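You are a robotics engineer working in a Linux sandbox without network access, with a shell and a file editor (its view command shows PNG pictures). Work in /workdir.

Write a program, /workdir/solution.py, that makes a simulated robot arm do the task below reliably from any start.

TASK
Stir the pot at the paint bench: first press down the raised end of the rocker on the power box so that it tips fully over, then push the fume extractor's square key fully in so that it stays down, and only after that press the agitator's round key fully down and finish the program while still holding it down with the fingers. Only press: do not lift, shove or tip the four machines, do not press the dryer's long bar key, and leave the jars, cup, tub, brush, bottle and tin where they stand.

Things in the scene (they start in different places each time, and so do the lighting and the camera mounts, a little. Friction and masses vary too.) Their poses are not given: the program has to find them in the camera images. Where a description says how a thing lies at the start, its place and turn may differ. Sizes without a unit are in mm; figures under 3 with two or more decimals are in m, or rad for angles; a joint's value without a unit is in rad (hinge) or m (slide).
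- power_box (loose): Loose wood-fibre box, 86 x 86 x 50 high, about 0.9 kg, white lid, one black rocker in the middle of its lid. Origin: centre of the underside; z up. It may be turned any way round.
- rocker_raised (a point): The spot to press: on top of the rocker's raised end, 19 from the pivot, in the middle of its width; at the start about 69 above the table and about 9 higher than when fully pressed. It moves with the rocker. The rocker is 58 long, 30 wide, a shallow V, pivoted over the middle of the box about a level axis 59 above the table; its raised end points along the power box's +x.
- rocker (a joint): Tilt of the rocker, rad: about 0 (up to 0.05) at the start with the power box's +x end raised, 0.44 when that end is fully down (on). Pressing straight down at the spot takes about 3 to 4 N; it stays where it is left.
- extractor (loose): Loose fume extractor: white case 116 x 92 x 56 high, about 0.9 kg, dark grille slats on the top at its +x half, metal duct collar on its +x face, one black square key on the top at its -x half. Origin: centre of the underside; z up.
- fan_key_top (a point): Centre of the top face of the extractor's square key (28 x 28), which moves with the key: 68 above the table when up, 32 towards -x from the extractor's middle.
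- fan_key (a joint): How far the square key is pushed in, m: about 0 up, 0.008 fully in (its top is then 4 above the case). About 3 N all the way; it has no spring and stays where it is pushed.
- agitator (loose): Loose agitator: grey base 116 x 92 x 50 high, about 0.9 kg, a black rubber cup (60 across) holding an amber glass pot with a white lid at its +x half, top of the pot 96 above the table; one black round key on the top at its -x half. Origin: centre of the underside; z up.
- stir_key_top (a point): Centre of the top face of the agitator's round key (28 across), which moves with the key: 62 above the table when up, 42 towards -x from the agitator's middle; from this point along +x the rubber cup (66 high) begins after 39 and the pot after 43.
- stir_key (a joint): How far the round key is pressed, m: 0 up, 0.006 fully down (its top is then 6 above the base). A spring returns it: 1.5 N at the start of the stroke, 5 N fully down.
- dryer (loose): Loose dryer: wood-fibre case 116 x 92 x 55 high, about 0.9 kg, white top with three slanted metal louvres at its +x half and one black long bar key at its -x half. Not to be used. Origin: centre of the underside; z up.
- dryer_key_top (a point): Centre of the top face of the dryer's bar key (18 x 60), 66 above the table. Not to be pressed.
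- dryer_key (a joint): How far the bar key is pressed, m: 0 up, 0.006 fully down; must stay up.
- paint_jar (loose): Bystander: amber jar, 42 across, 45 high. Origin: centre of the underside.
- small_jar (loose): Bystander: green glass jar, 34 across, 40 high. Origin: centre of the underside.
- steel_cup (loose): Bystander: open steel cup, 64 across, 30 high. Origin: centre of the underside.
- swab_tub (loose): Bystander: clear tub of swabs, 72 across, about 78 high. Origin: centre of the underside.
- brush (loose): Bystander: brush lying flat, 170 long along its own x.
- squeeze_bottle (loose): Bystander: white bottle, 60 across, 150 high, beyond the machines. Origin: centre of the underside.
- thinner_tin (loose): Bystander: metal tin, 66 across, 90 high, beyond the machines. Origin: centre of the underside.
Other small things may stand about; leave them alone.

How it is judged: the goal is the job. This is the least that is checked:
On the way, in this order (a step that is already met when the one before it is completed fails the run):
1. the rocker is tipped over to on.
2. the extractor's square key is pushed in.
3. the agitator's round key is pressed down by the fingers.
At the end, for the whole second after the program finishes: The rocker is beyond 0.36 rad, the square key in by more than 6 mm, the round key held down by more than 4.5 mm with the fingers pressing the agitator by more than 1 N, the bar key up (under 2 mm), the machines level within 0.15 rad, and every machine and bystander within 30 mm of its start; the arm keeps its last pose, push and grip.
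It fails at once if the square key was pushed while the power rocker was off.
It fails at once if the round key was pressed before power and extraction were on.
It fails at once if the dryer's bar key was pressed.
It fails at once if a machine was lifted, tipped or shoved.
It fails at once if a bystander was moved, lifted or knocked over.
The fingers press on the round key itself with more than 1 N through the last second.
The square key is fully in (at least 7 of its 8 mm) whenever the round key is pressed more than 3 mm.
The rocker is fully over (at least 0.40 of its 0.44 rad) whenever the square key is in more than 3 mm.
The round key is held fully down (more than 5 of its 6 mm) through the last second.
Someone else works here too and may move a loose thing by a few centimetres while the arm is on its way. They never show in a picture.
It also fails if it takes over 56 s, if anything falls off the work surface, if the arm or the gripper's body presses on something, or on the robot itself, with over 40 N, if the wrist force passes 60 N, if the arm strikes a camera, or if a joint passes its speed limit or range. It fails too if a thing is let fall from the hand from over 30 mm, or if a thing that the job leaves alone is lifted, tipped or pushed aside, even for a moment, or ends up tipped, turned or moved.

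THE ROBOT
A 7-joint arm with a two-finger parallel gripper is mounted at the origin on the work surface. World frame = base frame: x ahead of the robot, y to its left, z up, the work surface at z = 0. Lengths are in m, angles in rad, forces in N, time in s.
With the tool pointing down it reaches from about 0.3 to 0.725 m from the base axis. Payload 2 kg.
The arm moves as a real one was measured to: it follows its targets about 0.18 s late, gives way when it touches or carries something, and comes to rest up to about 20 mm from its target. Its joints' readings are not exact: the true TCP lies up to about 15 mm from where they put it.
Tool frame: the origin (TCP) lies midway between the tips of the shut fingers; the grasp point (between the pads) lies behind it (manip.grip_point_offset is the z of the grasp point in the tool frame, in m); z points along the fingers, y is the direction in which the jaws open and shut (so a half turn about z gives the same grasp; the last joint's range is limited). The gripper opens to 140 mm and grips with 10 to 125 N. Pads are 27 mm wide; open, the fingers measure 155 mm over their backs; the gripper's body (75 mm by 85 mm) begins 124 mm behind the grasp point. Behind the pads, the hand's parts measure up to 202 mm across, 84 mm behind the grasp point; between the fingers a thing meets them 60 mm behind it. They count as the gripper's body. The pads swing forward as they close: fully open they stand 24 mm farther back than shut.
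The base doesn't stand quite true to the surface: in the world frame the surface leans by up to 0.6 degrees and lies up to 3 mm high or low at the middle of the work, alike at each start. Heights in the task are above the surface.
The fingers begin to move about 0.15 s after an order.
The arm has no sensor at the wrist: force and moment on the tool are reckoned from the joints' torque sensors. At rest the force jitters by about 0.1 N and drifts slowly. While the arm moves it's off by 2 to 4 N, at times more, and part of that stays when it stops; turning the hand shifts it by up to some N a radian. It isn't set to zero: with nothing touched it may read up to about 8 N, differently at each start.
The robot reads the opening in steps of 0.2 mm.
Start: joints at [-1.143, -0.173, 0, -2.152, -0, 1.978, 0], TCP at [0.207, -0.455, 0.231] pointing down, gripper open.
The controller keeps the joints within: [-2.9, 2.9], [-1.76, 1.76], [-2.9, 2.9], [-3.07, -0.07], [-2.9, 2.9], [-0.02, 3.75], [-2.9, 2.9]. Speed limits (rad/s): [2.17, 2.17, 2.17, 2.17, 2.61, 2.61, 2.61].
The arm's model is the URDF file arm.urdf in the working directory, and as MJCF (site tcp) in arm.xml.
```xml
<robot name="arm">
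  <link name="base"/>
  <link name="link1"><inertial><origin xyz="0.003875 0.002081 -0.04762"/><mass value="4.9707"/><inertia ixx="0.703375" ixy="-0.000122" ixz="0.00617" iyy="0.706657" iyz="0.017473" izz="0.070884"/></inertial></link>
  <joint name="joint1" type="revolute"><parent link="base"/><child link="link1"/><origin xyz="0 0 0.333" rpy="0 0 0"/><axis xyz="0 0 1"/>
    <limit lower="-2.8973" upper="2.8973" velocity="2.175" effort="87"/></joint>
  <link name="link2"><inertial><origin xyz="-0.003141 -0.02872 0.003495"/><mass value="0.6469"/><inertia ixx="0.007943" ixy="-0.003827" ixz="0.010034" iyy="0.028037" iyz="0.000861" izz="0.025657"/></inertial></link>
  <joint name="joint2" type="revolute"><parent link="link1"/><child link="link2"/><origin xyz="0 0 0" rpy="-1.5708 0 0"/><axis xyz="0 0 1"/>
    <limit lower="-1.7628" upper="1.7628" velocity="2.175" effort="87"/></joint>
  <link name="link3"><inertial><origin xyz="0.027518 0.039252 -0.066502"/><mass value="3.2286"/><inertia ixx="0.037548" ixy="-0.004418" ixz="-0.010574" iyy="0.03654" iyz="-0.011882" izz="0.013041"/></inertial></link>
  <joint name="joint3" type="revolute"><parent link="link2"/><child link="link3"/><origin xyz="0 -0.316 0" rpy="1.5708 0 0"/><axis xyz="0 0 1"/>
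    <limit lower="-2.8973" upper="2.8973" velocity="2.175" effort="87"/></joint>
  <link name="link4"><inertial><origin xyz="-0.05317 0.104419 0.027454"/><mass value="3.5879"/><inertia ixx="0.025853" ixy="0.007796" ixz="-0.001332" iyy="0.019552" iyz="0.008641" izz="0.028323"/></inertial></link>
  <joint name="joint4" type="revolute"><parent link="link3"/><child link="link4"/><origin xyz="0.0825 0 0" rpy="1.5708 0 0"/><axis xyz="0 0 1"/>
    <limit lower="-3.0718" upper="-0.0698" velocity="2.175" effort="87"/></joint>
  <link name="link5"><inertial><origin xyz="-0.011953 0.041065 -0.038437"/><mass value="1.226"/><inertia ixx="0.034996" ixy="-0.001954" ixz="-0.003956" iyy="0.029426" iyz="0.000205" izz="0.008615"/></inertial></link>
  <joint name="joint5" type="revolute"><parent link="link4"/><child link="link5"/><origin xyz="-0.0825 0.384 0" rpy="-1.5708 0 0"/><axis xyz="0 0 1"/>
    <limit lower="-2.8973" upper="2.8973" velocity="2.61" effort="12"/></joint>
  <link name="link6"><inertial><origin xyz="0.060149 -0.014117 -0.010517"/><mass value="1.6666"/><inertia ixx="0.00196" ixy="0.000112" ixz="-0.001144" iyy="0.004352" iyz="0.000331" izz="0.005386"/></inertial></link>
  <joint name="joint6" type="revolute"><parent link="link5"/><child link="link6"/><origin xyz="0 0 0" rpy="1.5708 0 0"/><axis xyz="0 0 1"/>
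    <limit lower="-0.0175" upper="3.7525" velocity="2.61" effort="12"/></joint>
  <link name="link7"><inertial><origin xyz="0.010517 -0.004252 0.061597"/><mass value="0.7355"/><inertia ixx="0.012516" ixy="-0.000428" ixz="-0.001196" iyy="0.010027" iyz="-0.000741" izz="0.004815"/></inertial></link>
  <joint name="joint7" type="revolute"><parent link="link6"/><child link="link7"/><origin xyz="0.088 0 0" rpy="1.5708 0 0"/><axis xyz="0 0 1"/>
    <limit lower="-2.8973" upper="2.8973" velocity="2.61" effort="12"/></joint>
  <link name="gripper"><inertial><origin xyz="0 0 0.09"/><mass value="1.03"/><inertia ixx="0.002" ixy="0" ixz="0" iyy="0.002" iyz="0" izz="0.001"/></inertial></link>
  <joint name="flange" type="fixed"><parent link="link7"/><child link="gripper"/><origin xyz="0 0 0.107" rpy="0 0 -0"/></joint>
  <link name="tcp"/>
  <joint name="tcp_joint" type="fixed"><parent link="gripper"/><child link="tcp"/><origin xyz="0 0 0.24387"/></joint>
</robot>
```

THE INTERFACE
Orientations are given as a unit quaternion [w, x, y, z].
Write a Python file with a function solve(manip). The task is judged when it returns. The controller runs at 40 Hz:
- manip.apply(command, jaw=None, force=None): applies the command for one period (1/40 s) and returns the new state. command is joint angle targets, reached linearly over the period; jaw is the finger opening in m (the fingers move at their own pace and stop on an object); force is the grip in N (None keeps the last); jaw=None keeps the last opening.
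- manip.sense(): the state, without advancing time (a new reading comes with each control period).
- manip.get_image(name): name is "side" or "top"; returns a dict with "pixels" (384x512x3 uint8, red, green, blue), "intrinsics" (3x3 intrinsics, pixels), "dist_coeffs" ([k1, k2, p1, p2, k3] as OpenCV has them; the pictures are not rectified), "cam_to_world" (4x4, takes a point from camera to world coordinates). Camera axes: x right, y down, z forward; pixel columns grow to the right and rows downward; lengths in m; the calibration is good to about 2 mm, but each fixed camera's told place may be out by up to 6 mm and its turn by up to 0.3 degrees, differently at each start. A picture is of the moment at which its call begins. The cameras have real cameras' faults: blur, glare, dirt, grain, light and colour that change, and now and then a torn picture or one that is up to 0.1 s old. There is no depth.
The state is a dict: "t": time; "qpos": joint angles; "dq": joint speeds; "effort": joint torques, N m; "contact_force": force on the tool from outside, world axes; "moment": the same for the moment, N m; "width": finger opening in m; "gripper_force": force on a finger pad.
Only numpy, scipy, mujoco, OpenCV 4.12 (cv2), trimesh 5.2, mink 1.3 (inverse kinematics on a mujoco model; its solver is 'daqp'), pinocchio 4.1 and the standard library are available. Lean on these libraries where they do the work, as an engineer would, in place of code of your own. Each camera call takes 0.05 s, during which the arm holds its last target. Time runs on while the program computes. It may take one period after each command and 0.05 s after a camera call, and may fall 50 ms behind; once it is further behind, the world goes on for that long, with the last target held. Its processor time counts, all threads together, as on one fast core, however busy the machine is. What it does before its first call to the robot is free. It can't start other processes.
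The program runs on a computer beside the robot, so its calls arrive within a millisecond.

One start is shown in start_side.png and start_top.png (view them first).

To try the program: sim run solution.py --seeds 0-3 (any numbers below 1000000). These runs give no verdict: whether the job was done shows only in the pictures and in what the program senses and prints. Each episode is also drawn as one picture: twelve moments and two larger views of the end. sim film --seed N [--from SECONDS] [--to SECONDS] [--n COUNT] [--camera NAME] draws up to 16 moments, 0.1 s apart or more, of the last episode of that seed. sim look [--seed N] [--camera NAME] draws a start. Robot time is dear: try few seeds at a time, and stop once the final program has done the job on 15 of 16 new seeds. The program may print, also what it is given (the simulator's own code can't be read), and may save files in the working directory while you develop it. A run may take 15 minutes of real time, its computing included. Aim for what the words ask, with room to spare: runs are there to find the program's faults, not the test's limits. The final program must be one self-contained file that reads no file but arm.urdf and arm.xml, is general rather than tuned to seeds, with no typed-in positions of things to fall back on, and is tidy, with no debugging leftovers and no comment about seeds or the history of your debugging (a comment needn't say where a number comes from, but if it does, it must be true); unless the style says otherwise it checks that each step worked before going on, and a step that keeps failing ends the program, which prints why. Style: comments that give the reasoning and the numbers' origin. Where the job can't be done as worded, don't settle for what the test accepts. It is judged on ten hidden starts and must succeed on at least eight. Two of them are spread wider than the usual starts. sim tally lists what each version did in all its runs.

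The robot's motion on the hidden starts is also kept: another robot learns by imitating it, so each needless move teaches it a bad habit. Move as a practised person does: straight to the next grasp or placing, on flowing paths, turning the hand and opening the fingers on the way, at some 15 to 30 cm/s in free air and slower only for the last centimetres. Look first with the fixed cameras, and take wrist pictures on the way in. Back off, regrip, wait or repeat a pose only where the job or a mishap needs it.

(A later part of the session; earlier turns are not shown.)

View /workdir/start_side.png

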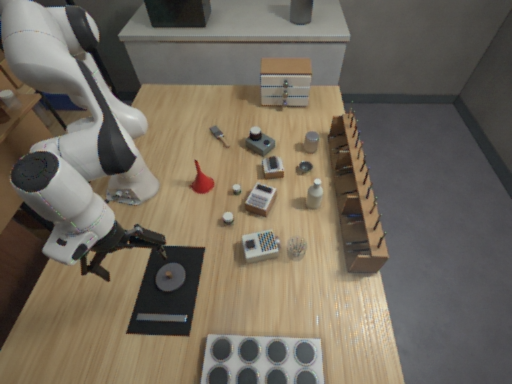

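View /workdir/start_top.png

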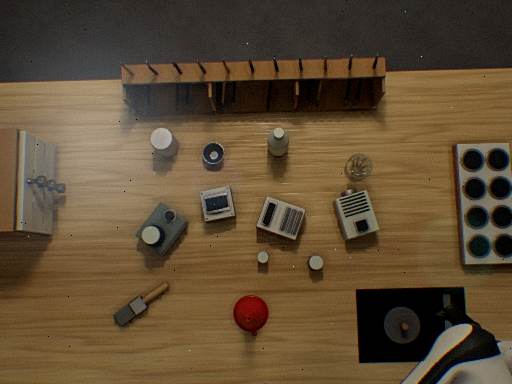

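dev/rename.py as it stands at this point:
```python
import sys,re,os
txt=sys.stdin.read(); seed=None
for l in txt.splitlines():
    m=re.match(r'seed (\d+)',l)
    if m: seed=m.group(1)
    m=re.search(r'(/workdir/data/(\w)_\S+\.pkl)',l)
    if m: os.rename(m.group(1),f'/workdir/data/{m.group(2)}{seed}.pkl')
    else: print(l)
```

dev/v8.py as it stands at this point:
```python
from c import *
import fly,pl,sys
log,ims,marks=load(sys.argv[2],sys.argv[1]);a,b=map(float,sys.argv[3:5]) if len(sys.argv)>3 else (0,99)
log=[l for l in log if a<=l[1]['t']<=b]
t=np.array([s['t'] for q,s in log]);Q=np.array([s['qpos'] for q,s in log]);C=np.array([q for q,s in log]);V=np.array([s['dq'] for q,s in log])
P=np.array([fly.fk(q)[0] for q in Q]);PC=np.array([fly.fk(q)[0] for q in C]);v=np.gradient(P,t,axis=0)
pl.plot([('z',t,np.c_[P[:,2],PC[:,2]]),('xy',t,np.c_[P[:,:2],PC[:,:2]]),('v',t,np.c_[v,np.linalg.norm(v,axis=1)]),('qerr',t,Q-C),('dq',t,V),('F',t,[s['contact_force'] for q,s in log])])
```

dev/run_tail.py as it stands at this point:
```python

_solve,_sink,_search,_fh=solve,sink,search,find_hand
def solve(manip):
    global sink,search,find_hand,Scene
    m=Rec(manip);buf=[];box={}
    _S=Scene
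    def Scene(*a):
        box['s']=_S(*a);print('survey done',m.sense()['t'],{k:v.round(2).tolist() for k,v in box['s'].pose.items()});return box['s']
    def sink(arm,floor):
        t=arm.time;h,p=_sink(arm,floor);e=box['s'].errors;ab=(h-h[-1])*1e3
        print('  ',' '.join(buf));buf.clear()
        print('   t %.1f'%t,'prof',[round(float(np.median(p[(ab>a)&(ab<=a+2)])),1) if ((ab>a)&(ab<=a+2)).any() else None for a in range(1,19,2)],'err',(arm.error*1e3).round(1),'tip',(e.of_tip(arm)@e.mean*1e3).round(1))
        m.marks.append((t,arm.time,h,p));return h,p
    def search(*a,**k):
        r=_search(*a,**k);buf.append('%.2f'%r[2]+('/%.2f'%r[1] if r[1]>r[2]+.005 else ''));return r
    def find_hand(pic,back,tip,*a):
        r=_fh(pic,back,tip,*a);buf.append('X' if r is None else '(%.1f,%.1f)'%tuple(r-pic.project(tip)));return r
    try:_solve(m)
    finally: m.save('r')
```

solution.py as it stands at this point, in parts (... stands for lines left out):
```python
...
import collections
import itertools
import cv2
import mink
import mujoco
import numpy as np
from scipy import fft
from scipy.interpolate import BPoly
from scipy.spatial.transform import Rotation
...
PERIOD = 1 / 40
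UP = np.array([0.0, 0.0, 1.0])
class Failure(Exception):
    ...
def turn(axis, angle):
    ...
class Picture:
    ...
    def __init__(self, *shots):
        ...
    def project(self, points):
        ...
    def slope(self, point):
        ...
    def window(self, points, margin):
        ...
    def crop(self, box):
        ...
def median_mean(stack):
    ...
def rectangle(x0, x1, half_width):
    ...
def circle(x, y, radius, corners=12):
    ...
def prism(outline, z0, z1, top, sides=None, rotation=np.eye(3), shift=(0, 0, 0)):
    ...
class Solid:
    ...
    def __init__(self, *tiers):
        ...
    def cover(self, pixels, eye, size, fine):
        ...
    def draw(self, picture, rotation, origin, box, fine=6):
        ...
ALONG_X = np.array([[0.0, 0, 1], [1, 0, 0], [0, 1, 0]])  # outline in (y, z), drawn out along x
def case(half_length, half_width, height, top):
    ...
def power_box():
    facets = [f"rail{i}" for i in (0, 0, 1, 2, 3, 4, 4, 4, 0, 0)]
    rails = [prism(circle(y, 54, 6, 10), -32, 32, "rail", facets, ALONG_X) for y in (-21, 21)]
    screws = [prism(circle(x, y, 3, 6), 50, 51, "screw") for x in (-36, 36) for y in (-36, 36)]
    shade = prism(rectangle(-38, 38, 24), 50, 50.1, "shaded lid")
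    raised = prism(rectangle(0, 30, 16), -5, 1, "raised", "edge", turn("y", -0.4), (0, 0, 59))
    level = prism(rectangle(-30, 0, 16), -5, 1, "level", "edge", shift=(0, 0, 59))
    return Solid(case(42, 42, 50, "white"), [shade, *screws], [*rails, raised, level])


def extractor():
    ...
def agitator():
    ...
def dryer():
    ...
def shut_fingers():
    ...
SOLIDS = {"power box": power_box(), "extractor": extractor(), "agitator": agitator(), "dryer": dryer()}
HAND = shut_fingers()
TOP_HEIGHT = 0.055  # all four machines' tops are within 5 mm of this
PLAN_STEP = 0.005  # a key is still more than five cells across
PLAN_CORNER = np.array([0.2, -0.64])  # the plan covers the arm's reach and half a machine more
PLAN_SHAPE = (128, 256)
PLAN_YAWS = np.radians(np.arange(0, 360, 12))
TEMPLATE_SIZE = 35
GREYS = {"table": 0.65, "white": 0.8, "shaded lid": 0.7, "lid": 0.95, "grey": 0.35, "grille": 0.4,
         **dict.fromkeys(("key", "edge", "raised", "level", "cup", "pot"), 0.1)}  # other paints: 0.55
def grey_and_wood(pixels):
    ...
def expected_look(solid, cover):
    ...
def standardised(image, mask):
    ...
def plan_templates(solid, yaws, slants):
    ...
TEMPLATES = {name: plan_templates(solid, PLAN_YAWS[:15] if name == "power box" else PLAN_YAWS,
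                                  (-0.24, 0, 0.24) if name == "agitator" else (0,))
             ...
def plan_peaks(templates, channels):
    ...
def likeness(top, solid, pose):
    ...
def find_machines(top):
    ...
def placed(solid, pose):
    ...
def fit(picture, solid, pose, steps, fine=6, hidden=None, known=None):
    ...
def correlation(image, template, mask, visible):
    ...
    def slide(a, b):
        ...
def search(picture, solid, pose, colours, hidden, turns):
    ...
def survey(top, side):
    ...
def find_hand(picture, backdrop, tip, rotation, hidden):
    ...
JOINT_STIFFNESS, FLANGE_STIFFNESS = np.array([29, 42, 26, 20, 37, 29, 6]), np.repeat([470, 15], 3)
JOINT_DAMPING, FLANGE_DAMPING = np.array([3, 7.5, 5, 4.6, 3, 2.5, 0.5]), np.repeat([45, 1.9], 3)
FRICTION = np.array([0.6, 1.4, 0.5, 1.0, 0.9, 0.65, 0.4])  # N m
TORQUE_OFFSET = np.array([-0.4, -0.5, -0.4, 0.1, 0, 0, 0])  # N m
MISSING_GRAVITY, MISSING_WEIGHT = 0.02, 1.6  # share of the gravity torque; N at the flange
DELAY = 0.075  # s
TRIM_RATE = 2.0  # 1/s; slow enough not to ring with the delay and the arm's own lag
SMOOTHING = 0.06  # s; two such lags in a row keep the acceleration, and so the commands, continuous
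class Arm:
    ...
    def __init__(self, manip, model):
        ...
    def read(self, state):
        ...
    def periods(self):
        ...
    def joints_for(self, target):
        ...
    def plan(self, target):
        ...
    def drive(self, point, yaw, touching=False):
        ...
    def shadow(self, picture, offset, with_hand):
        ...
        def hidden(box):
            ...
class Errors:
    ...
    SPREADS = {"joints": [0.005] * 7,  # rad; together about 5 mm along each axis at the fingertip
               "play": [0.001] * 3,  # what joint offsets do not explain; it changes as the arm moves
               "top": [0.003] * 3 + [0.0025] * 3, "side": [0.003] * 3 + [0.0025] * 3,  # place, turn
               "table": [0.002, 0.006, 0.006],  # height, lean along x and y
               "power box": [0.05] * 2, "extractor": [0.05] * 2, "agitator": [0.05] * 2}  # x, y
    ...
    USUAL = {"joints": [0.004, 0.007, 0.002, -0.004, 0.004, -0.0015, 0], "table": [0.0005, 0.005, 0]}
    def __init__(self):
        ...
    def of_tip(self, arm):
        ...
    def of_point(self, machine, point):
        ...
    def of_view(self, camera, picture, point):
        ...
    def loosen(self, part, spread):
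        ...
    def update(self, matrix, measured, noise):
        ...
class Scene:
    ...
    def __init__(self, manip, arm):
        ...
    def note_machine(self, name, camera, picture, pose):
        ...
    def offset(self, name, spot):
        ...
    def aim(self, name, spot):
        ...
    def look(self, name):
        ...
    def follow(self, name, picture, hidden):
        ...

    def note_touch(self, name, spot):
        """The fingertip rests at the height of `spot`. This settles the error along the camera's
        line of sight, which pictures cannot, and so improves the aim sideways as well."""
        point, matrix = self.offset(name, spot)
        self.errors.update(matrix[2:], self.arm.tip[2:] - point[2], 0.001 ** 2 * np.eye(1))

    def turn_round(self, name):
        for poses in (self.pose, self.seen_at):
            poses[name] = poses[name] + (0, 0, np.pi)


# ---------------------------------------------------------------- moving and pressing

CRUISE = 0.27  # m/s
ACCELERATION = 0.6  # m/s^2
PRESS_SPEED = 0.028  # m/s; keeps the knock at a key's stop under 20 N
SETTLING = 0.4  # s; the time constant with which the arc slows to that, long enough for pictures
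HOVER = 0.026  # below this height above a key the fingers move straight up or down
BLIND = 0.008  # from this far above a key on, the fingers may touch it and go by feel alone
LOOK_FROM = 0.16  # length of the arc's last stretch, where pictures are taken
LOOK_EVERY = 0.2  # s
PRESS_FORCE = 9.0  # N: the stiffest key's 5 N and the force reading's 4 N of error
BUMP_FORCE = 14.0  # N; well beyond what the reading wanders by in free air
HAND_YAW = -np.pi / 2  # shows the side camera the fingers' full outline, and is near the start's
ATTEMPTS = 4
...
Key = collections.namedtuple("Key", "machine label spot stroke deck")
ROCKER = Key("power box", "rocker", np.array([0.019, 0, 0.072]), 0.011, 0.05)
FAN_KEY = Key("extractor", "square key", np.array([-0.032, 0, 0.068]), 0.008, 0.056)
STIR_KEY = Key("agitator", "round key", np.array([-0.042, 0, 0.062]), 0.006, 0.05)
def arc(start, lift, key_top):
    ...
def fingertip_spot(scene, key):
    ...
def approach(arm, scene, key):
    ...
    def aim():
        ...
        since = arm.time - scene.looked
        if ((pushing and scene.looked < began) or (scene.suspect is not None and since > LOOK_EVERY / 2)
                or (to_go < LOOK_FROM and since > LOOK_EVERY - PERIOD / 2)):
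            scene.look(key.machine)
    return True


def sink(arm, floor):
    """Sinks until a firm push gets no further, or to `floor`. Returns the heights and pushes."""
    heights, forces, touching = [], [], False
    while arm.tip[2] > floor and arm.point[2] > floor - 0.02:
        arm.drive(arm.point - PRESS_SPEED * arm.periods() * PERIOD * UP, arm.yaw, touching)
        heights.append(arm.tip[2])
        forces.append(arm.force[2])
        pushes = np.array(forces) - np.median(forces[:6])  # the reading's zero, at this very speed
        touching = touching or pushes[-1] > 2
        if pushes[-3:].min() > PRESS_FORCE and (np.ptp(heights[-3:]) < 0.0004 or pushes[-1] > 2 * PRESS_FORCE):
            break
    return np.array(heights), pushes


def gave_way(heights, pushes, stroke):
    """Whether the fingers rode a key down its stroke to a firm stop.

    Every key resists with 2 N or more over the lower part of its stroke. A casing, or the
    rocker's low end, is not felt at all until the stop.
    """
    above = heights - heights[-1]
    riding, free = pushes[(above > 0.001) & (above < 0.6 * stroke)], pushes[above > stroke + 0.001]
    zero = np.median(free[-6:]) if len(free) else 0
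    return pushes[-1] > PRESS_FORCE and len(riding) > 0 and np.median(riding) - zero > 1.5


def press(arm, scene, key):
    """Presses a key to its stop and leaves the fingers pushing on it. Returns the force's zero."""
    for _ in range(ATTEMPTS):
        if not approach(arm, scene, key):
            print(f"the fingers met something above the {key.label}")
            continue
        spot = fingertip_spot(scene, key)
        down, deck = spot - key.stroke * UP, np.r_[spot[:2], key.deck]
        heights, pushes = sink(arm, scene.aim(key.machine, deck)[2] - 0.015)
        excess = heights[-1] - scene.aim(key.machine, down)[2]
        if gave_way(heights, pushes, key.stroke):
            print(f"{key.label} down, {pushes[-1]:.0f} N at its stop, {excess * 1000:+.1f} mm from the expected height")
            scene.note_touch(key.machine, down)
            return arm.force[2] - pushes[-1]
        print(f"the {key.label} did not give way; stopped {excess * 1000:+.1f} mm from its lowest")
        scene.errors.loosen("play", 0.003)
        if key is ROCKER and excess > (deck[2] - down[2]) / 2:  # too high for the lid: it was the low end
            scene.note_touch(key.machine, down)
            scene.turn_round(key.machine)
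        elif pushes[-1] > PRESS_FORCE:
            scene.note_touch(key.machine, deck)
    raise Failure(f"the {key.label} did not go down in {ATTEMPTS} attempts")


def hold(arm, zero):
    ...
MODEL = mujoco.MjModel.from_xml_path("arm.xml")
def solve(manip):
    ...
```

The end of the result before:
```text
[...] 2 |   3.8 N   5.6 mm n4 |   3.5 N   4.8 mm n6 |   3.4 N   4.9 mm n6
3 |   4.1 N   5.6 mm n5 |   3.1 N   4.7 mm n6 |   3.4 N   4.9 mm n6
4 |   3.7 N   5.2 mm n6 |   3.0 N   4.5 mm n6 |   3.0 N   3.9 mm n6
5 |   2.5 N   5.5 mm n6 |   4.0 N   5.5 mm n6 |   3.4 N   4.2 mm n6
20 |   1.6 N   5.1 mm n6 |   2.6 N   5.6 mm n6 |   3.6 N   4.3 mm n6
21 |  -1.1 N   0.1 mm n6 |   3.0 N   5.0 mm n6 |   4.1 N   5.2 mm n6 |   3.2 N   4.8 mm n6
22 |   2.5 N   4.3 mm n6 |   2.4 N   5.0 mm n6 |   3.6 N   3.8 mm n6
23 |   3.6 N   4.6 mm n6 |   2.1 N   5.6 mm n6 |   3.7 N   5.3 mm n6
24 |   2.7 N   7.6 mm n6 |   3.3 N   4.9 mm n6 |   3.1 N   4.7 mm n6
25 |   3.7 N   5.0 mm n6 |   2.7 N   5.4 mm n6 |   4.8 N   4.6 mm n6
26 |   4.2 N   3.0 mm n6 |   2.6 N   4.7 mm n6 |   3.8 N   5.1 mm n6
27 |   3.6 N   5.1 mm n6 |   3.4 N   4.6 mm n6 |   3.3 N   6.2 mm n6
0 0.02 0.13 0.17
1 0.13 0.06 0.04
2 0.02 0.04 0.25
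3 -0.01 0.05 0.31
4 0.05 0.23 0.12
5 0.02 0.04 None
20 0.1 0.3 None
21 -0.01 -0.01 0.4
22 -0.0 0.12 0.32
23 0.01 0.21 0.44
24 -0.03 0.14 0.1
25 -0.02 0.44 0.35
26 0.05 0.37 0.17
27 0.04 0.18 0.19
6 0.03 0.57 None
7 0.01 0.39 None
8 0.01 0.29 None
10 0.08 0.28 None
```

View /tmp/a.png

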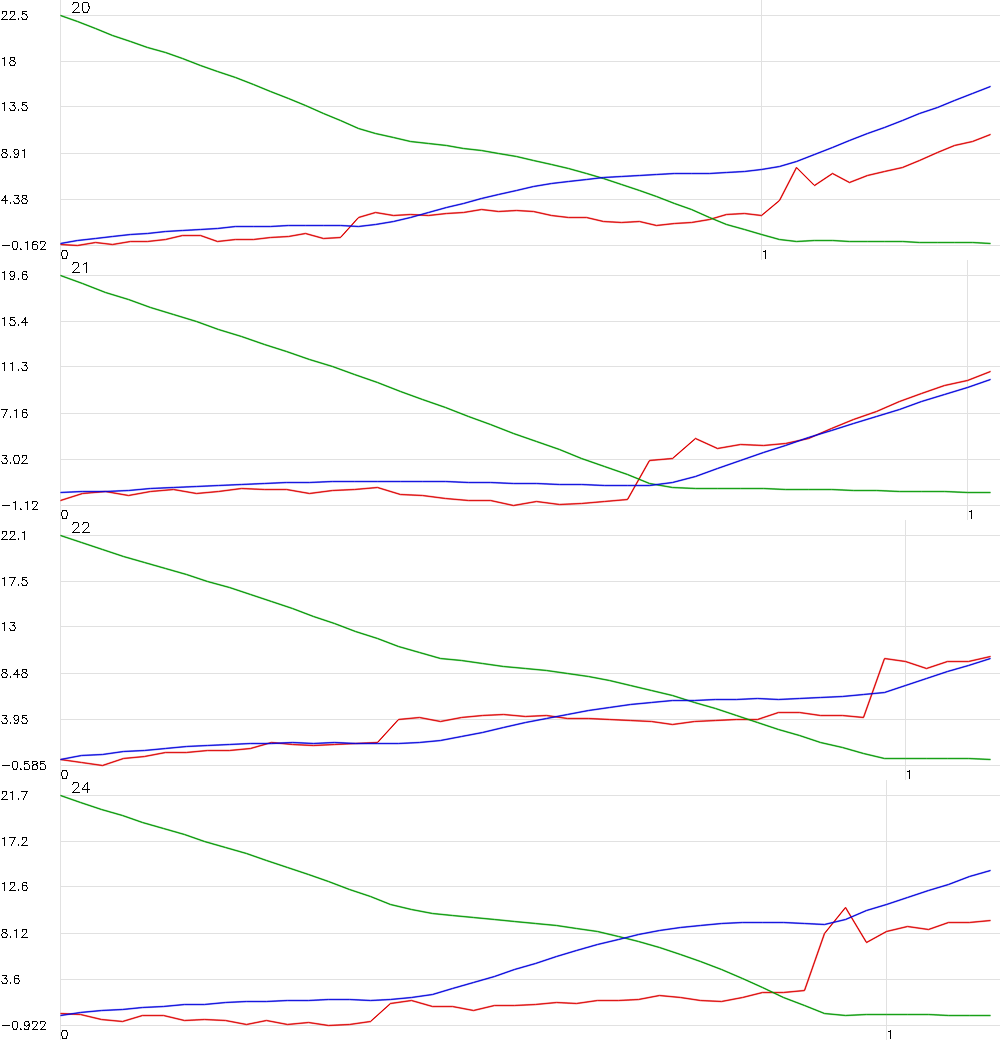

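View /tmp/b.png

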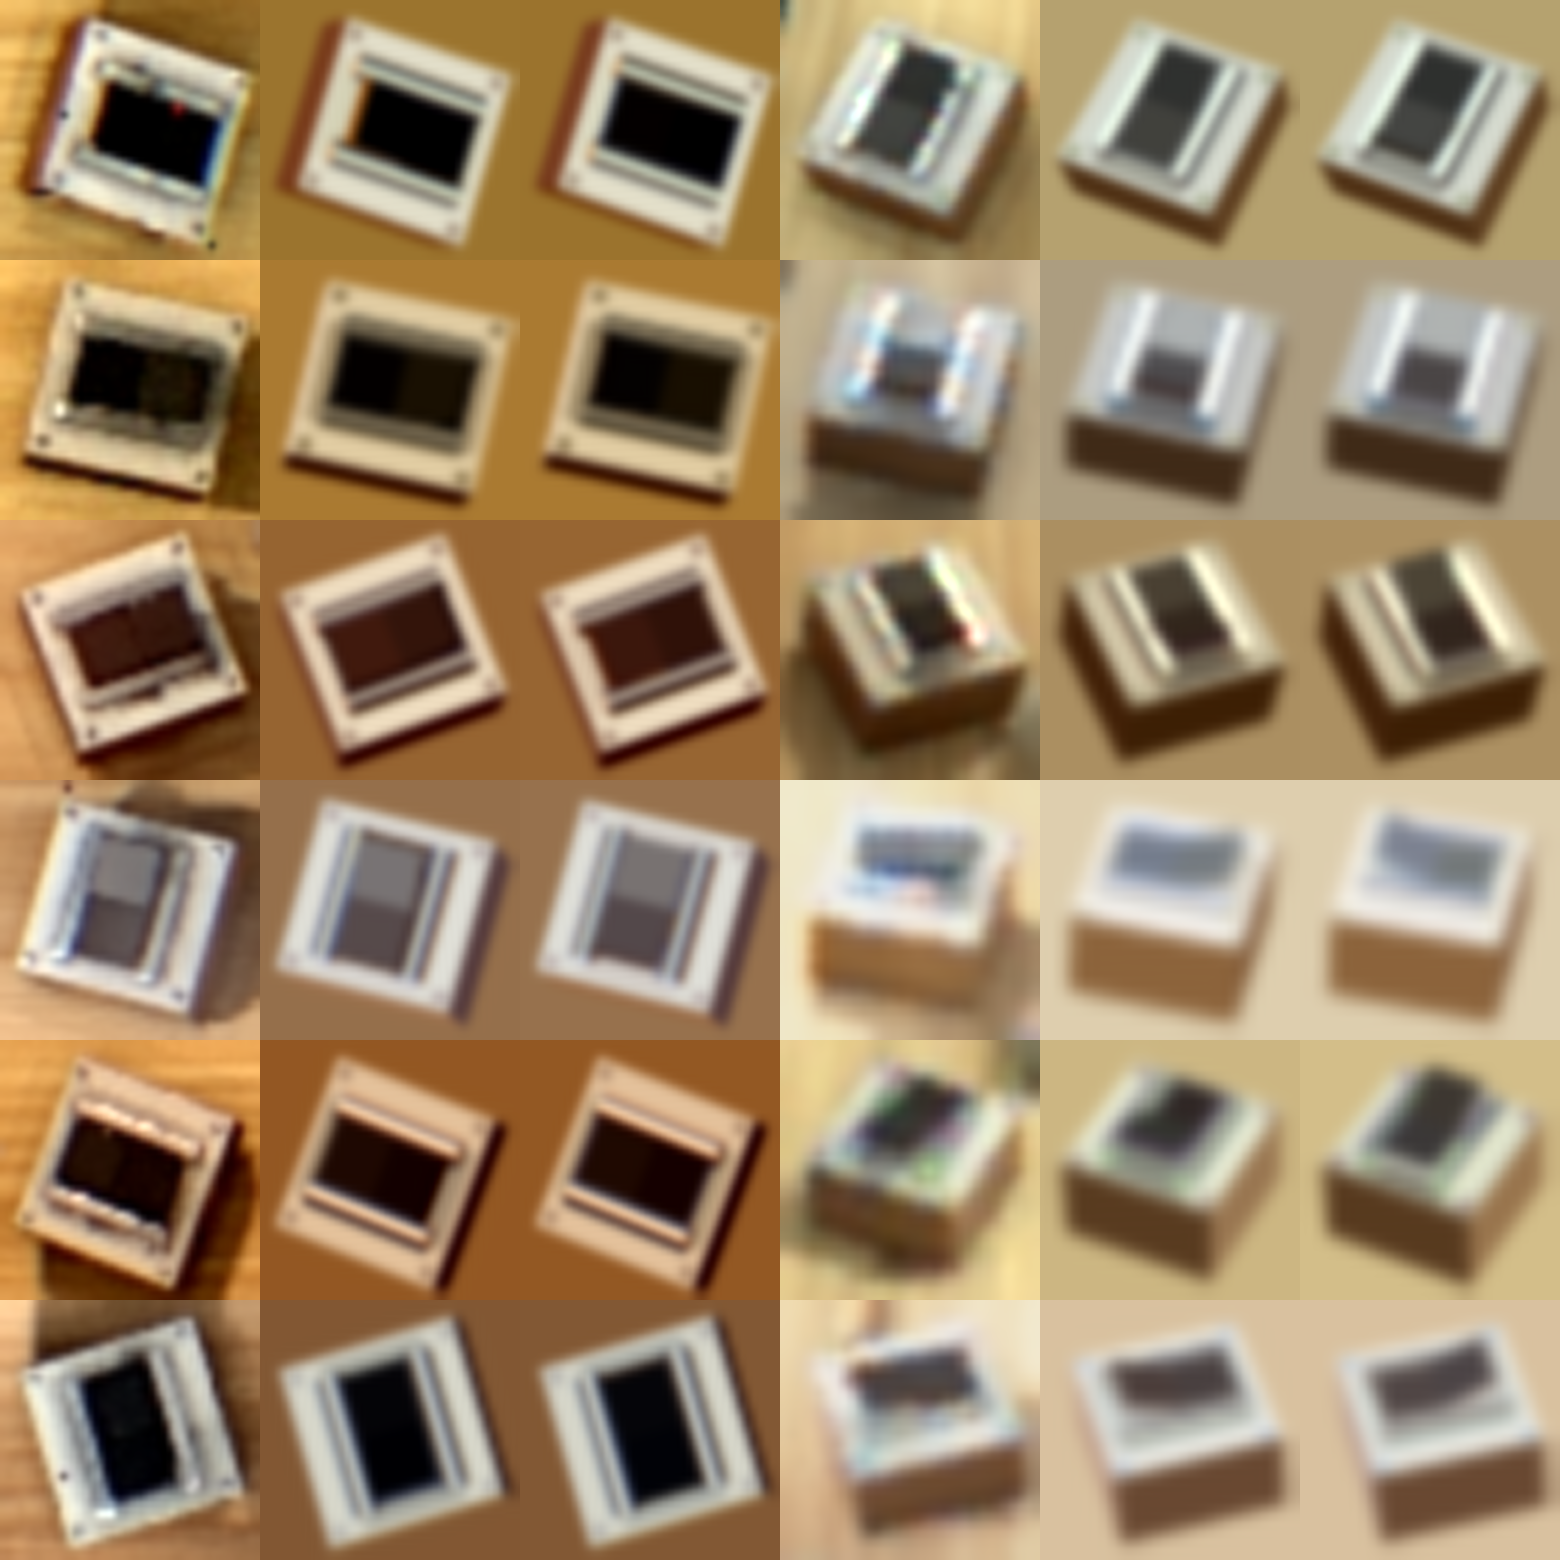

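```bash
cd /workdir; cat > dev/dirs2.py <<'E'
from dirs import *
D=pickle.load(open('/tmp/dirs.pkl','rb'))
def pb(g,v):
    facets=[f"rail{i}" for i in ((0,0,1,2,3,4,4,4,0,0) if v[1]==0 else (0,0,0,1,1,2,2,2,0,0) if v[1]==1 else (0,)*10)]
    rails=[prism(circle(y*g['ry'],g['rz'],g['rr'],10),-g['cx'],g['cx'],"rail" if v[1]==0 else 'rail0',facets,ALONG_X) for y in(-1,1)]
    screws=[prism(circle(x,y,3,6),50,51,"screw") for x in(-36,36) for y in(-36,36)]
    shade=prism(rectangle(-g['px'],g['px'],g['py']),50,50.1,"shaded lid")
    e=(("edge","edge"),("raised","level"),("level","level"))[v[0]]
    raised=prism(rectangle(0,g['L'],g['W']),g['h']-g['t'],g['h'],"raised",e[0],turn("y",-g['up']),(0,0,59))
    level=prism(rectangle(-g['L'],0,g['W']),g['h']-g['t'],g['h'],"level",e[1],turn("y",g['lo']),(0,0,59))
    return Solid(case(g['B'],g['B'],50,"white"),[shade,*screws],[*rails,raised,level])
G0=dict(L=30,W=16,h=1,t=6,up=.4,lo=0,cx=32,ry=21,rr=6,rz=54,B=42,px=38,py=24)
step=dict(L=1,W=.7,h=1,t=1.5,up=.04,lo=.04,cx=1.5,ry=.7,rr=.7,rz=1.5,B=.5,px=2,py=2)
def ev(a):
    g,v,i,both=a;so=pb(g,v);sd,top,a,side,b,aft=D[i];o=[]
    for p,q in((top,a),(side,b),(aft,b+(0,0,np.pi))):
        if p is None:o.append(np.nan);continue
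        t=np.log(S.fit(p,so,q,3 if both else 2)[1]);o.append(np.log(S.fit(p,so,q+(0,0,np.pi),3)[1])-t if both else t)
    return o
with Pool(4) as P:
  f=lambda g,v,both:np.array(P.map(ev,[(g,v,i,both) for i in range(len(D))]))
  for v in((1,0),(2,0),(1,1),(1,2),(0,1)):
    print(v);print(f(G0,v,1).T.round(2))
  for v in((1,0),(1,1)):
    G=G0;b=np.nanmean(f(G,v,0)[:,1:])
    for rnd in range(2):
        for k in step:
            for sg in(1,-1):
                ok=False
                while True:
                    g=dict(G);g[k]+=sg*step[k];c=np.nanmean(f(g,v,0)[:,1:])
                    if c<b-1e-3:b,G,ok=c,g,True
                    else:break
                if ok:break
    print(v,b,{k:round(x,2) for k,x in G.items()});print(f(G,v,1).T.round(2))
E
time OMP_NUM_THREADS=1 python dev/dirs2.py
```

```text
(1, 0)
[[ 0.03  0.06  0.02 -0.03  0.1  -0.02  0.02 -0.03 -0.01  0.01  0.03 -0.04  0.03  0.06  0.04  0.01  0.01  0.08]
 [ 0.05  0.05  0.04  0.14  0.23  0.05  0.34  0.1   0.06  0.42  0.1   0.3   0.31  0.31  0.62  0.44  0.4   0.25]
 [ 0.17  0.15  0.26  0.31  0.01   nan   nan  0.29  0.21  0.43  0.17  0.32  0.15  0.17   nan   nan   nan   nan]]
(2, 0)
[[ 0.01  0.06  0.02 -0.03  0.06  0.04  0.04 -0.04 -0.01  0.01 -0.   -0.    0.04  0.02  0.03  0.01  0.02  0.08]
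 [ 0.1   0.02 -0.16  0.12  0.21  0.06  0.28  0.11  0.09  0.42  0.17  0.32  0.31  0.31  0.59  0.42  0.41  0.28]
 [ 0.17  0.18  0.24  0.29  0.14   nan   nan  0.29  0.31  0.45  0.16  0.33  0.14  0.17   nan   nan   nan   nan]]
(1, 1)
[[-0.02  0.11  0.01 -0.03  0.05 -0.01  0.18 -0.12  0.04 -0.24  0.05  0.08  0.05  0.14  0.08 -0.17 -0.05 -0.06]
 [ 0.08 -0.1   0.16  0.07  0.21  0.07  0.34  0.15  0.06  0.41  0.08  0.28  0.27  0.26  0.63  0.48  0.37  0.3 ]
 [ 0.16  0.29  0.22  0.27  0.03   nan   nan  0.26  0.3   0.39  0.18  0.2   0.2   0.14   nan   nan   nan   nan]]
(1, 2)
[[ 0.04  0.05  0.02 -0.01  0.06 -0.02  0.06 -0.03 -0.    0.01  0.01 -0.01  0.02  0.05  0.03  0.04  0.01  0.02]
 [ 0.01  0.02 -0.02  0.15  0.19  0.07  0.34  0.16  0.05  0.43  0.09  0.24  0.28  0.26  0.57  0.4   0.38  0.21]
 [ 0.12  0.17  0.2   0.15  0.01   nan   nan  0.22  0.25  0.37  0.14  0.24  0.2   0.17   nan   nan   nan   nan]]
(0, 1)
[[-0.02  0.18  0.01 -0.02  0.01  0.02  0.21 -0.1   0.05 -0.23 -0.01  0.09  0.07  0.13  0.1  -0.17 -0.04 -0.07]
 [ 0.16 -0.1   0.15  0.    0.19  0.05  0.3   0.    0.12  0.28  0.11  0.4   0.36  0.14  0.55  0.44  0.28  0.3 ]
 [ 0.16  0.14  0.18  0.26  0.17   nan   nan  0.36  0.34  0.43  0.1   0.2   0.2   0.15   nan   nan   nan   nan]]
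(1, 0) -1.2462957428648587 {'L': 29, 'W': 15.3, 'h': 3, 't': 6, 'up': 0.36, 'lo': -0.04, 'cx': 32, 'ry': 20.3, 'rr': 6.7, 'rz': 54, 'B': 42, 'px': 38, 'py': 20}
[[ 0.05  0.05  0.01  0.05  0.09  0.01  0.05 -0.05 -0.02 -0.05  0.05 -0.04  0.02  0.04  0.    0.06  0.02  0.06]
 [ 0.05  0.19 -0.01  0.1   0.25  0.05  0.36  0.16  0.07  0.38  0.12  0.36  0.33  0.24  0.59  0.43  0.39  0.35]
 [ 0.2   0.12  0.46  0.33  0.05   nan   nan  0.28  0.31  0.53  0.14  0.34  0.18  0.23   nan   nan   nan   nan]]
(1, 1) -1.187466737419698 {'L': 29, 'W': 15.3, 'h': 3, 't': 6, 'up': 0.36, 'lo': 0, 'cx': 30.5, 'ry': 20.3, 'rr': 6.7, 'rz': 54, 'B': 42, 'px': 36, 'py': 26}
[[-0.03  0.09  0.    0.02  0.02  0.02  0.22 -0.14  0.06 -0.21 -0.02  0.05  0.02  0.14  0.06 -0.09 -0.01 -0.  ]
 [ 0.07 -0.05  0.1  -0.03  0.16  0.07  0.38  0.22  0.05  0.39  0.08  0.3   0.3   0.18  0.56  0.44  0.39  0.27]
 [ 0.16  0.28  0.28  0.27  0.08   nan   nan  0.21  0.29  0.4   0.16  0.2   0.2   0.19   nan   nan   nan   nan]]

real	0m36.704s
user	2m1.283s
sys	0m0.932s
```

```bash
cd /workdir; cat > /tmp/ed.py <<'E'
s=open('solution.py').read()
def rep(a,b):
    global s
    assert s.count(a)==1,a
    s=s.replace(a,b)
rep('''    raised = prism(rectangle(0, 30, 16), -5, 1, "raised", "edge", turn("y", -0.4), (0, 0, 59))
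    level = prism(rectangle(-30, 0, 16), -5, 1, "level", "edge", shift=(0, 0, 59))
''','''    # One paint per half: edges with a colour of their own could mimic the other end being raised.
    raised = prism(rectangle(0, 29.5, 15.5), -4, 2, "raised", rotation=turn("y", -0.39), shift=(0, 0, 59))
    level = prism(rectangle(-29.5, 0, 15.5), -4, 2, "level", shift=(0, 0, 59))
''')
rep('''    def turn_round(self, name):
        for poses in (self.pose, self.seen_at):
            poses[name] = poses[name] + (0, 0, np.pi)


''','\n')
rep("scene.turn_round(key.machine)","scene.pose[key.machine] = scene.pose[key.machine] + (0, 0, np.pi)")
a=s.index("def sink(");b=s.index("def press(")
s=s[:a]+'''def sink(arm, floor):
    """Sinks until a firm push gets no further, or to `floor`. Returns the heights, the pushes
    felt, and how far the fingertip was held back from its plan."""
    heights, forces, held_back = [], [], []
    while not heights or (arm.tip[2] > floor and arm.point[2] > floor - 0.02):
        arm.drive(arm.point - PRESS_SPEED * arm.periods() * PERIOD * UP, arm.yaw, touching=True)
        heights.append(arm.tip[2])
        forces.append(arm.force[2])
        held_back.append(-arm.error[2])
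        pushes = np.array(forces) - np.median(forces[:6])  # the reading's zero, at this very speed
        if pushes[-3:].min() > PRESS_FORCE and (np.ptp(heights[-3:]) < 0.0004 or pushes[-1] > 2 * PRESS_FORCE):
            break
    return np.array(heights), pushes, np.array(held_back)


def gave_way(heights, pushes, held_back, stroke):
    """Whether the fingers rode a key down its stroke to a firm stop.

    Every key resists with about 3 N over the lower part of its stroke. A casing, or the rocker's
    low end, is not felt at all until the stop. The force reading alone wanders by a newton or so,
    so it is averaged with the force that the give of the arm (650 N/m in trials) implies.
    """
    load, above = (pushes + 650 * held_back) / 2, heights - heights[-1]
    riding, free = load[(above > 0.2 * stroke) & (above < 0.6 * stroke)], load[above > stroke + 0.001]
    zero = np.median(free[-6:]) if len(free) else load[0]
    return pushes[-1] > PRESS_FORCE and len(riding) > 0 and np.median(riding) - zero > 1.3


'''+s[b:]
rep("heights, pushes = sink(","heights, pushes, held_back = sink(")
rep("if gave_way(heights, pushes, key","if gave_way(heights, pushes, held_back, key")
open('solution.py','w').write(s)
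t=open('dev/run_tail.py').read()
t=t.replace("h,p=_sink(arm,floor);","h,p,hb=_sink(arm,floor);p0=p;p=(p+650*hb)/2;").replace("(t,arm.time,h,p));return h,p","(t,arm.time,h,p0));return h,p0,hb")
open('dev/run_tail.py','w').write(t)
E
python /tmp/ed.py; OMP_NUM_THREADS=1 python dev/dirs.py | tr '\n' ';'
cat > dev/move_tail.py <<'E'

_Scene=Scene
class Scene(_Scene):
    def __init__(s,*a):
        super().__init__(*a);rng=np.random.default_rng(int(abs(s.pose['agitator'][0])*1e3));s.when={}
        for n in s.pose:
            an=rng.uniform(0,6.3);r=rng.uniform(.025,.045);d=np.r_[r*np.cos(an),r*np.sin(an),rng.uniform(-.3,.3)];old=s.seen_at[n];new=old+d;col=s.colours[n];so=SOLIDS[n]
            for place,paints in((old,np.tile(col[0],(len(col),1))),(new,col)):
                l,t,w,h=box=s.backdrop.window(placed(so,place),3);c=so.draw(s.backdrop,turn('z',place[2]),np.r_[place[:2],0],box,3);p=s.backdrop.pixels[t:t+h,l:l+w];p[:]=p*c[...,:1]+c[...,1:]@paints[1:]
            s.seen_at[n]=new;s.pose[n]=s.pose[n]+d;s.when[n]=rng.choice([.09,.14,.3]);print('FAKE',n,d.round(3),s.when[n])
    def follow(s,n,*a):
        key={'p':ROCKER,'e':FAN_KEY,'a':STIR_KEY}[n[0]]
        if np.linalg.norm(s.arm.tip-s.aim(n,key.spot))<s.when[n]:s.when[n]=9;super().follow(n,*a)
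E
cat dev/h.py solution.py dev/move_tail.py dev/run_tail.py | sed "s/m.save('r')/m.save('m')/" > dev/moved.py; sim run dev/moved.py --seeds 0,4,21,26 | python dev/rename.py; sim tally | tail -2; python dev/v8.py m 4
```

View /tmp/a.png

```text
0 0.03 0.05 0.18;1 0.09 0.14 0.12;2 0.03 -0.03 0.32;3 -0.02 0.09 0.31;4 0.1 0.25 0.02;5 -0.02 0.02 None;20 0.03 0.35 None;21 -0.06 0.18 0.24;22 -0.03 0.07 0.27;23 -0.03 0.39 0.49;24 0.05 0.12 0.13;25 -0.01 0.35 0.35;26 0.04 0.32 0.16;27 0.1 0.23 0.19;6 0.02 0.58 None;7 0.0 0.42 None;8 -0.02 0.37 None;10 0.07 0.26 None;seed 0: ran (15.68 s, 0.23 s of it while the program computed)
  peaks (forces smoothed over 0.04 s; joint_speed as a share of its limit): {'wrist_N': 13.29, 'joint_speed': 0.28}
  printed:
    FAKE power box [0.041 0.012 0.289] 0.14
    FAKE extractor [ 0.017  0.041 -0.192] 0.3
    FAKE agitator [0.029 0.013 0.035] 0.09
    survey done 0.6333 {'power box': [0.64, -0.05, 0.45], 'extractor': [0.5, -0.37, 3.61], 'agitator': [0.65, 0.33, 1.36]}
    the power box has been moved by 43 mm
       (0.5,-0.8) (0.4,0.1) 0.43/0.73 0.43/0.85 (0.3,-0.1) 0.44/0.72 0.44/0.85 (0.4,-0.2) 0.86 (-0.1,0.1) 0.86 (-0.1,0.1) 0.86 (-0.1,-0.0) 0.84
       t 4.0 prof [3.5, 3.0, 3.0, 2.8, 1.4, -0.6, -0.4, -0.0, 0.1] err [ -1.9  -0.1 -15.1] tip [-2.9  6.3 -5.1]
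    rocker down, 11 N at its stop, +1.8 mm from the expected height
    the extractor has been moved by 45 mm
       (-0.2,0.2) (1.1,-2.7) -0.05/0.71 -0.05/0.82 (-0.1,0.0) -0.04/0.72 -0.04/0.83 (-0.1,-0.0) 0.86 (1.1,-3.3) 0.85 (-0.3,0.0) 0.83 (-0.1,-0.2) 0.79 (-0.1,-0.2) 0.74
       t 7.8 prof [4.4, 4.2, 3.5, 1.5, 0.8, 0.6, 0.6, 0.6, 0.1] err [  0.5  -0.6 -10. ] tip [-0.4  8.7 -6.4]
    square key down, 10 N at its stop, +0.1 mm from the expected height
    the agitator has been moved by 32 mm
       (-0.2,-0.2) (0.4,0.2) (-0.4,0.9) (0.4,0.3) (0.2,-0.2) 0.25/0.86 0.25/0.86 (0.1,-0.2) 0.24/0.86 0.24/0.86 (-0.1,-0.5) 0.84 (-0.1,-0.4) 0.82 (-0.1,-0.3) 0.84 (0.1,0.1) 0.85
       t 13.2 prof [4.2, 2.3, 1.1, 0.2, 0.2, 0.1, -0.1, -0.0, None] err [ 0.3 -0.2 -9.5] tip [-4.9  4.3 -6.6]
    round key down, 10 N at its stop, +1.7 mm from the expected height
    holding the round key with 10 N
seed 4: ran (12.85 s, 0.17 s of it while the program computed)
  peaks (forces smoothed over 0.04 s; joint_speed as a share of its limit): {'wrist_N': 13.46, 'joint_speed': 0.31}
  printed:
    FAKE power box [0.023 0.022 0.275] 0.09
    FAKE extractor [ 0.037 -0.007 -0.051] 0.09
    FAKE agitator [-0.024 -0.025  0.259] 0.14
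    survey done 0.575 {'power box': [0.44, -0.26, 4.09], 'extractor': [0.58, 0.04, 5.82], 'agitator': [0.51, 0.21, 1.95]}
    the power box has been moved by 32 mm
       (-0.6,-0.5) (-0.5,0.2) (-5.4,0.2) (0.7,-0.2) 0.35/0.80 0.35/0.93 (0.2,-0.1) 0.32/0.79 0.32/0.92 (1.0,-0.4) 0.92 (-0.1,0.1) 0.91 (-0.1,0.0) 0.89
       t 3.0 prof [3.7, 3.3, 3.7, 3.6, 2.9, 1.6, 0.4, -0.1, -0.0] err [ 2.4  1.6 -8.2] tip [-3.3  5.4 -5.3]
    rocker down, 10 N at its stop, +0.6 mm from the expected height
    the extractor has been moved by 38 mm
       (-0.2,0.2) (-1.4,1.2) (0.4,-0.4) (0.2,0.1) (0.2,0.4) 0.35/0.87 0.35/0.87 (0.1,0.3) 0.35/0.86 0.35/0.86 (0.1,0.1) 0.88 (0.2,-0.7) 0.89 (0.6,-0.9) 0.89 (-0.1,-0.2) 0.85
       t 7.2 prof [2.3, 2.1, 1.2, -0.7, -0.6, -0.2, -0.2, 0.1, 0.1] err [  0.3  -0.2 -10.9] tip [-6.4  2.1 -5.6]
    square key down, 10 N at its stop, +0.4 mm from the expected height
    the agitator has been moved by 36 mm
       (-0.0,-0.1) (-0.2,-0.1) (0.1,0.2) (-0.6,3.3) 0.42/0.72 0.42/0.88 (-0.2,-0.4) 0.38/0.71 0.38/0.88 (-0.1,-0.3) 0.86 (-0.1,-0.1) 0.86 (-0.1,-0.1) 0.85 (-0.1,0.0) 0.78
       t 10.3 prof [3.5, 1.9, 0.7, 0.1, 0.2, 0.2, -0.4, -0.8, -1.0] err [-0.2 -0.6 -9. ] tip [-7.   1.6 -6. ]
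    round key down, 11 N at its stop, -0.2 mm from the expected height
    holding the round key with 12 N
seed 21: ran (14.12 s, 0.15 s of it while the program computed)
  peaks (forces smoothed over 0.04 s; joint_speed as a share of its limit): {'wrist_N': 11.38, 'joint_speed': 0.45}
  printed:
    FAKE power box [-0.036  0.004  0.164] 0.3
    FAKE extractor [0.009 0.036 0.123] 0.14
    FAKE agitator [-0.026 -0.011 -0.096] 0.3
    survey done 0.55 {'power box': [0.45, 0.22, 4.49], 'extractor': [0.61, 0.39, 1.36], 'agitator': [0.62, -0.21, 4.19]}
    the power box has been moved by 36 mm
       (0.4,-1.3) 0.25/0.91 0.25/0.93 (0.4,-0.5) 0.26/0.91 0.26/0.93 (-2.9,1.2) 0.95 (-0.9,-0.8) 0.94 (0.7,0.1) 0.94 (0.3,0.1) 0.93 (0.3,-0.2) 0.93
       t 4.1 prof [3.5, 3.1, 3.3, 3.2, 2.4, 0.8, 0.8, 0.6, -0.1] err [ 1.6  2.6 -7.9] tip [-4.3  3.4 -2.9]
    rocker down, 10 N at its stop, +2.7 mm from the expected height
    the extractor has been moved by 38 mm
       (0.2,0.2) (0.0,-0.1) (-2.3,1.4) 0.44/0.86 0.44/0.86 (0.2,-0.0) 0.44/0.86 0.44/0.86 (0.2,-0.2) 0.91 (0.1,-0.1) 0.89 (0.3,-1.1) 0.88 (0.1,0.0) 0.86
       t 7.3 prof [4.1, 3.9, 3.4, 1.9, 0.5, 0.6, 0.4, 0.3, 0.5] err [  1.6   0.7 -12.1] tip [-5.   5.  -5.3]
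    square key down, 10 N at its stop, +2.9 mm from the expected height
    the agitator has been moved by 27 mm
       (0.1,0.1) (-1.1,-4.3) 0.39/0.87 0.39/0.88 (0.1,0.4) 0.39/0.86 0.39/0.87 (-0.9,-1.9) 0.91 (-0.1,0.4) 0.88 (0.0,0.5) 0.74 (0.1,0.5) 0.70
       t 11.6 prof [4.0, 2.6, 1.0, 0.6, 0.6, 0.3, 0.1, -0.1, 0.0] err [  0.5   0.2 -10.4] tip [-2.2  8.1 -6.8]
    round key down, 10 N at its stop, +1.1 mm from the expected height
    holding the round key with 11 N
seed 26: ran (13.87 s, 0.24 s of it while the program computed)
  peaks (forces smoothed over 0.04 s; joint_speed as a share of its limit): {'wrist_N': 12.29, 'joint_speed': 0.4}
  printed:
    FAKE power box [-0.029 -0.004  0.227] 0.3
    FAKE extractor [0.011 0.033 0.047] 0.14
    FAKE agitator [ 0.008 -0.024  0.24 ] 0.14
    survey done 0.6417 {'power box': [0.41, 0.1, 3.68], 'extractor': [0.4, -0.37, 5.76], 'agitator': [0.5, -0.2, 2.85]}
    the power box has been moved by 30 mm
       (-1.1,-0.7) 0.57/0.88 0.57/0.95 (-0.1,-0.1) 0.56/0.88 0.56/0.95 (-0.2,0.1) 0.96 (-1.5,0.3) 0.96 (-0.1,-0.7) 0.95 (0.3,-0.3) 0.94 (0.1,-0.3) 0.94
       t 3.8 prof [3.5, 3.1, 3.0, 2.3, 1.6, 0.1, 0.1, 0.1, 0.2] err [ 3.   0.2 -6.6] tip [-7.2  3.4 -3.9]
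    rocker down, 11 N at its stop, +0.6 mm from the expected height
    the extractor has been moved by 33 mm
       (0.1,0.0) (0.9,-4.5) (0.0,0.5) -0.04/0.79 -0.04/0.79 (0.9,-5.5) -0.06/0.73 -0.06/0.73 (-0.4,1.4) 0.87 (-0.1,-0.5) 0.83 (-0.4,0.6) 0.85 (-0.4,-0.2) 0.80
       t 8.0 prof [3.7, 3.4, 2.6, 1.0, 0.5, 0.3, 0.1, -0.2, -0.2] err [ 0.6  0.4 -9. ] tip [-2.   9.3 -4.8]
    square key down, 11 N at its stop, +2.6 mm from the expected height
    the agitator has been moved by 25 mm
       (0.1,0.2) (1.9,1.9) (-0.2,-0.2) 0.22/0.45 0.22/0.50 (-0.7,0.2) -0.16/0.80 -0.16/0.90 (-0.4,-0.3) -0.04/0.90 -0.04/0.92 (-0.4,-0.1) 0.92 (-0.2,-0.2) 0.92 (-0.1,-0.1) 0.92
       t 11.3 prof [3.5, 1.9, 0.8, 0.2, 0.2, 0.1, -0.2, -0.1, 0.1] err [ 0.3  0.4 -9.3] tip [-4.   6.1 -8.1]
    round key down, 9 N at its stop, -0.5 mm from the expected height
    holding the round key with 10 N
seed 0 drawn, picture: /workdir/pics/film_38_0.png
seed 4 drawn, picture: /workdir/pics/film_38_4.png
seed 21 drawn, picture: /workdir/pics/film_38_21.png
seed 26 drawn, picture: /workdir/pics/film_38_26.png
4 run
version 8, dev/moved.py: 4 runs, on seeds 0,4,21,26; peak wrist force 14 N, highest fall 0 mm, largest shift of a thing to be left alone 0 mm
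The program as it stands hasn't run.
```

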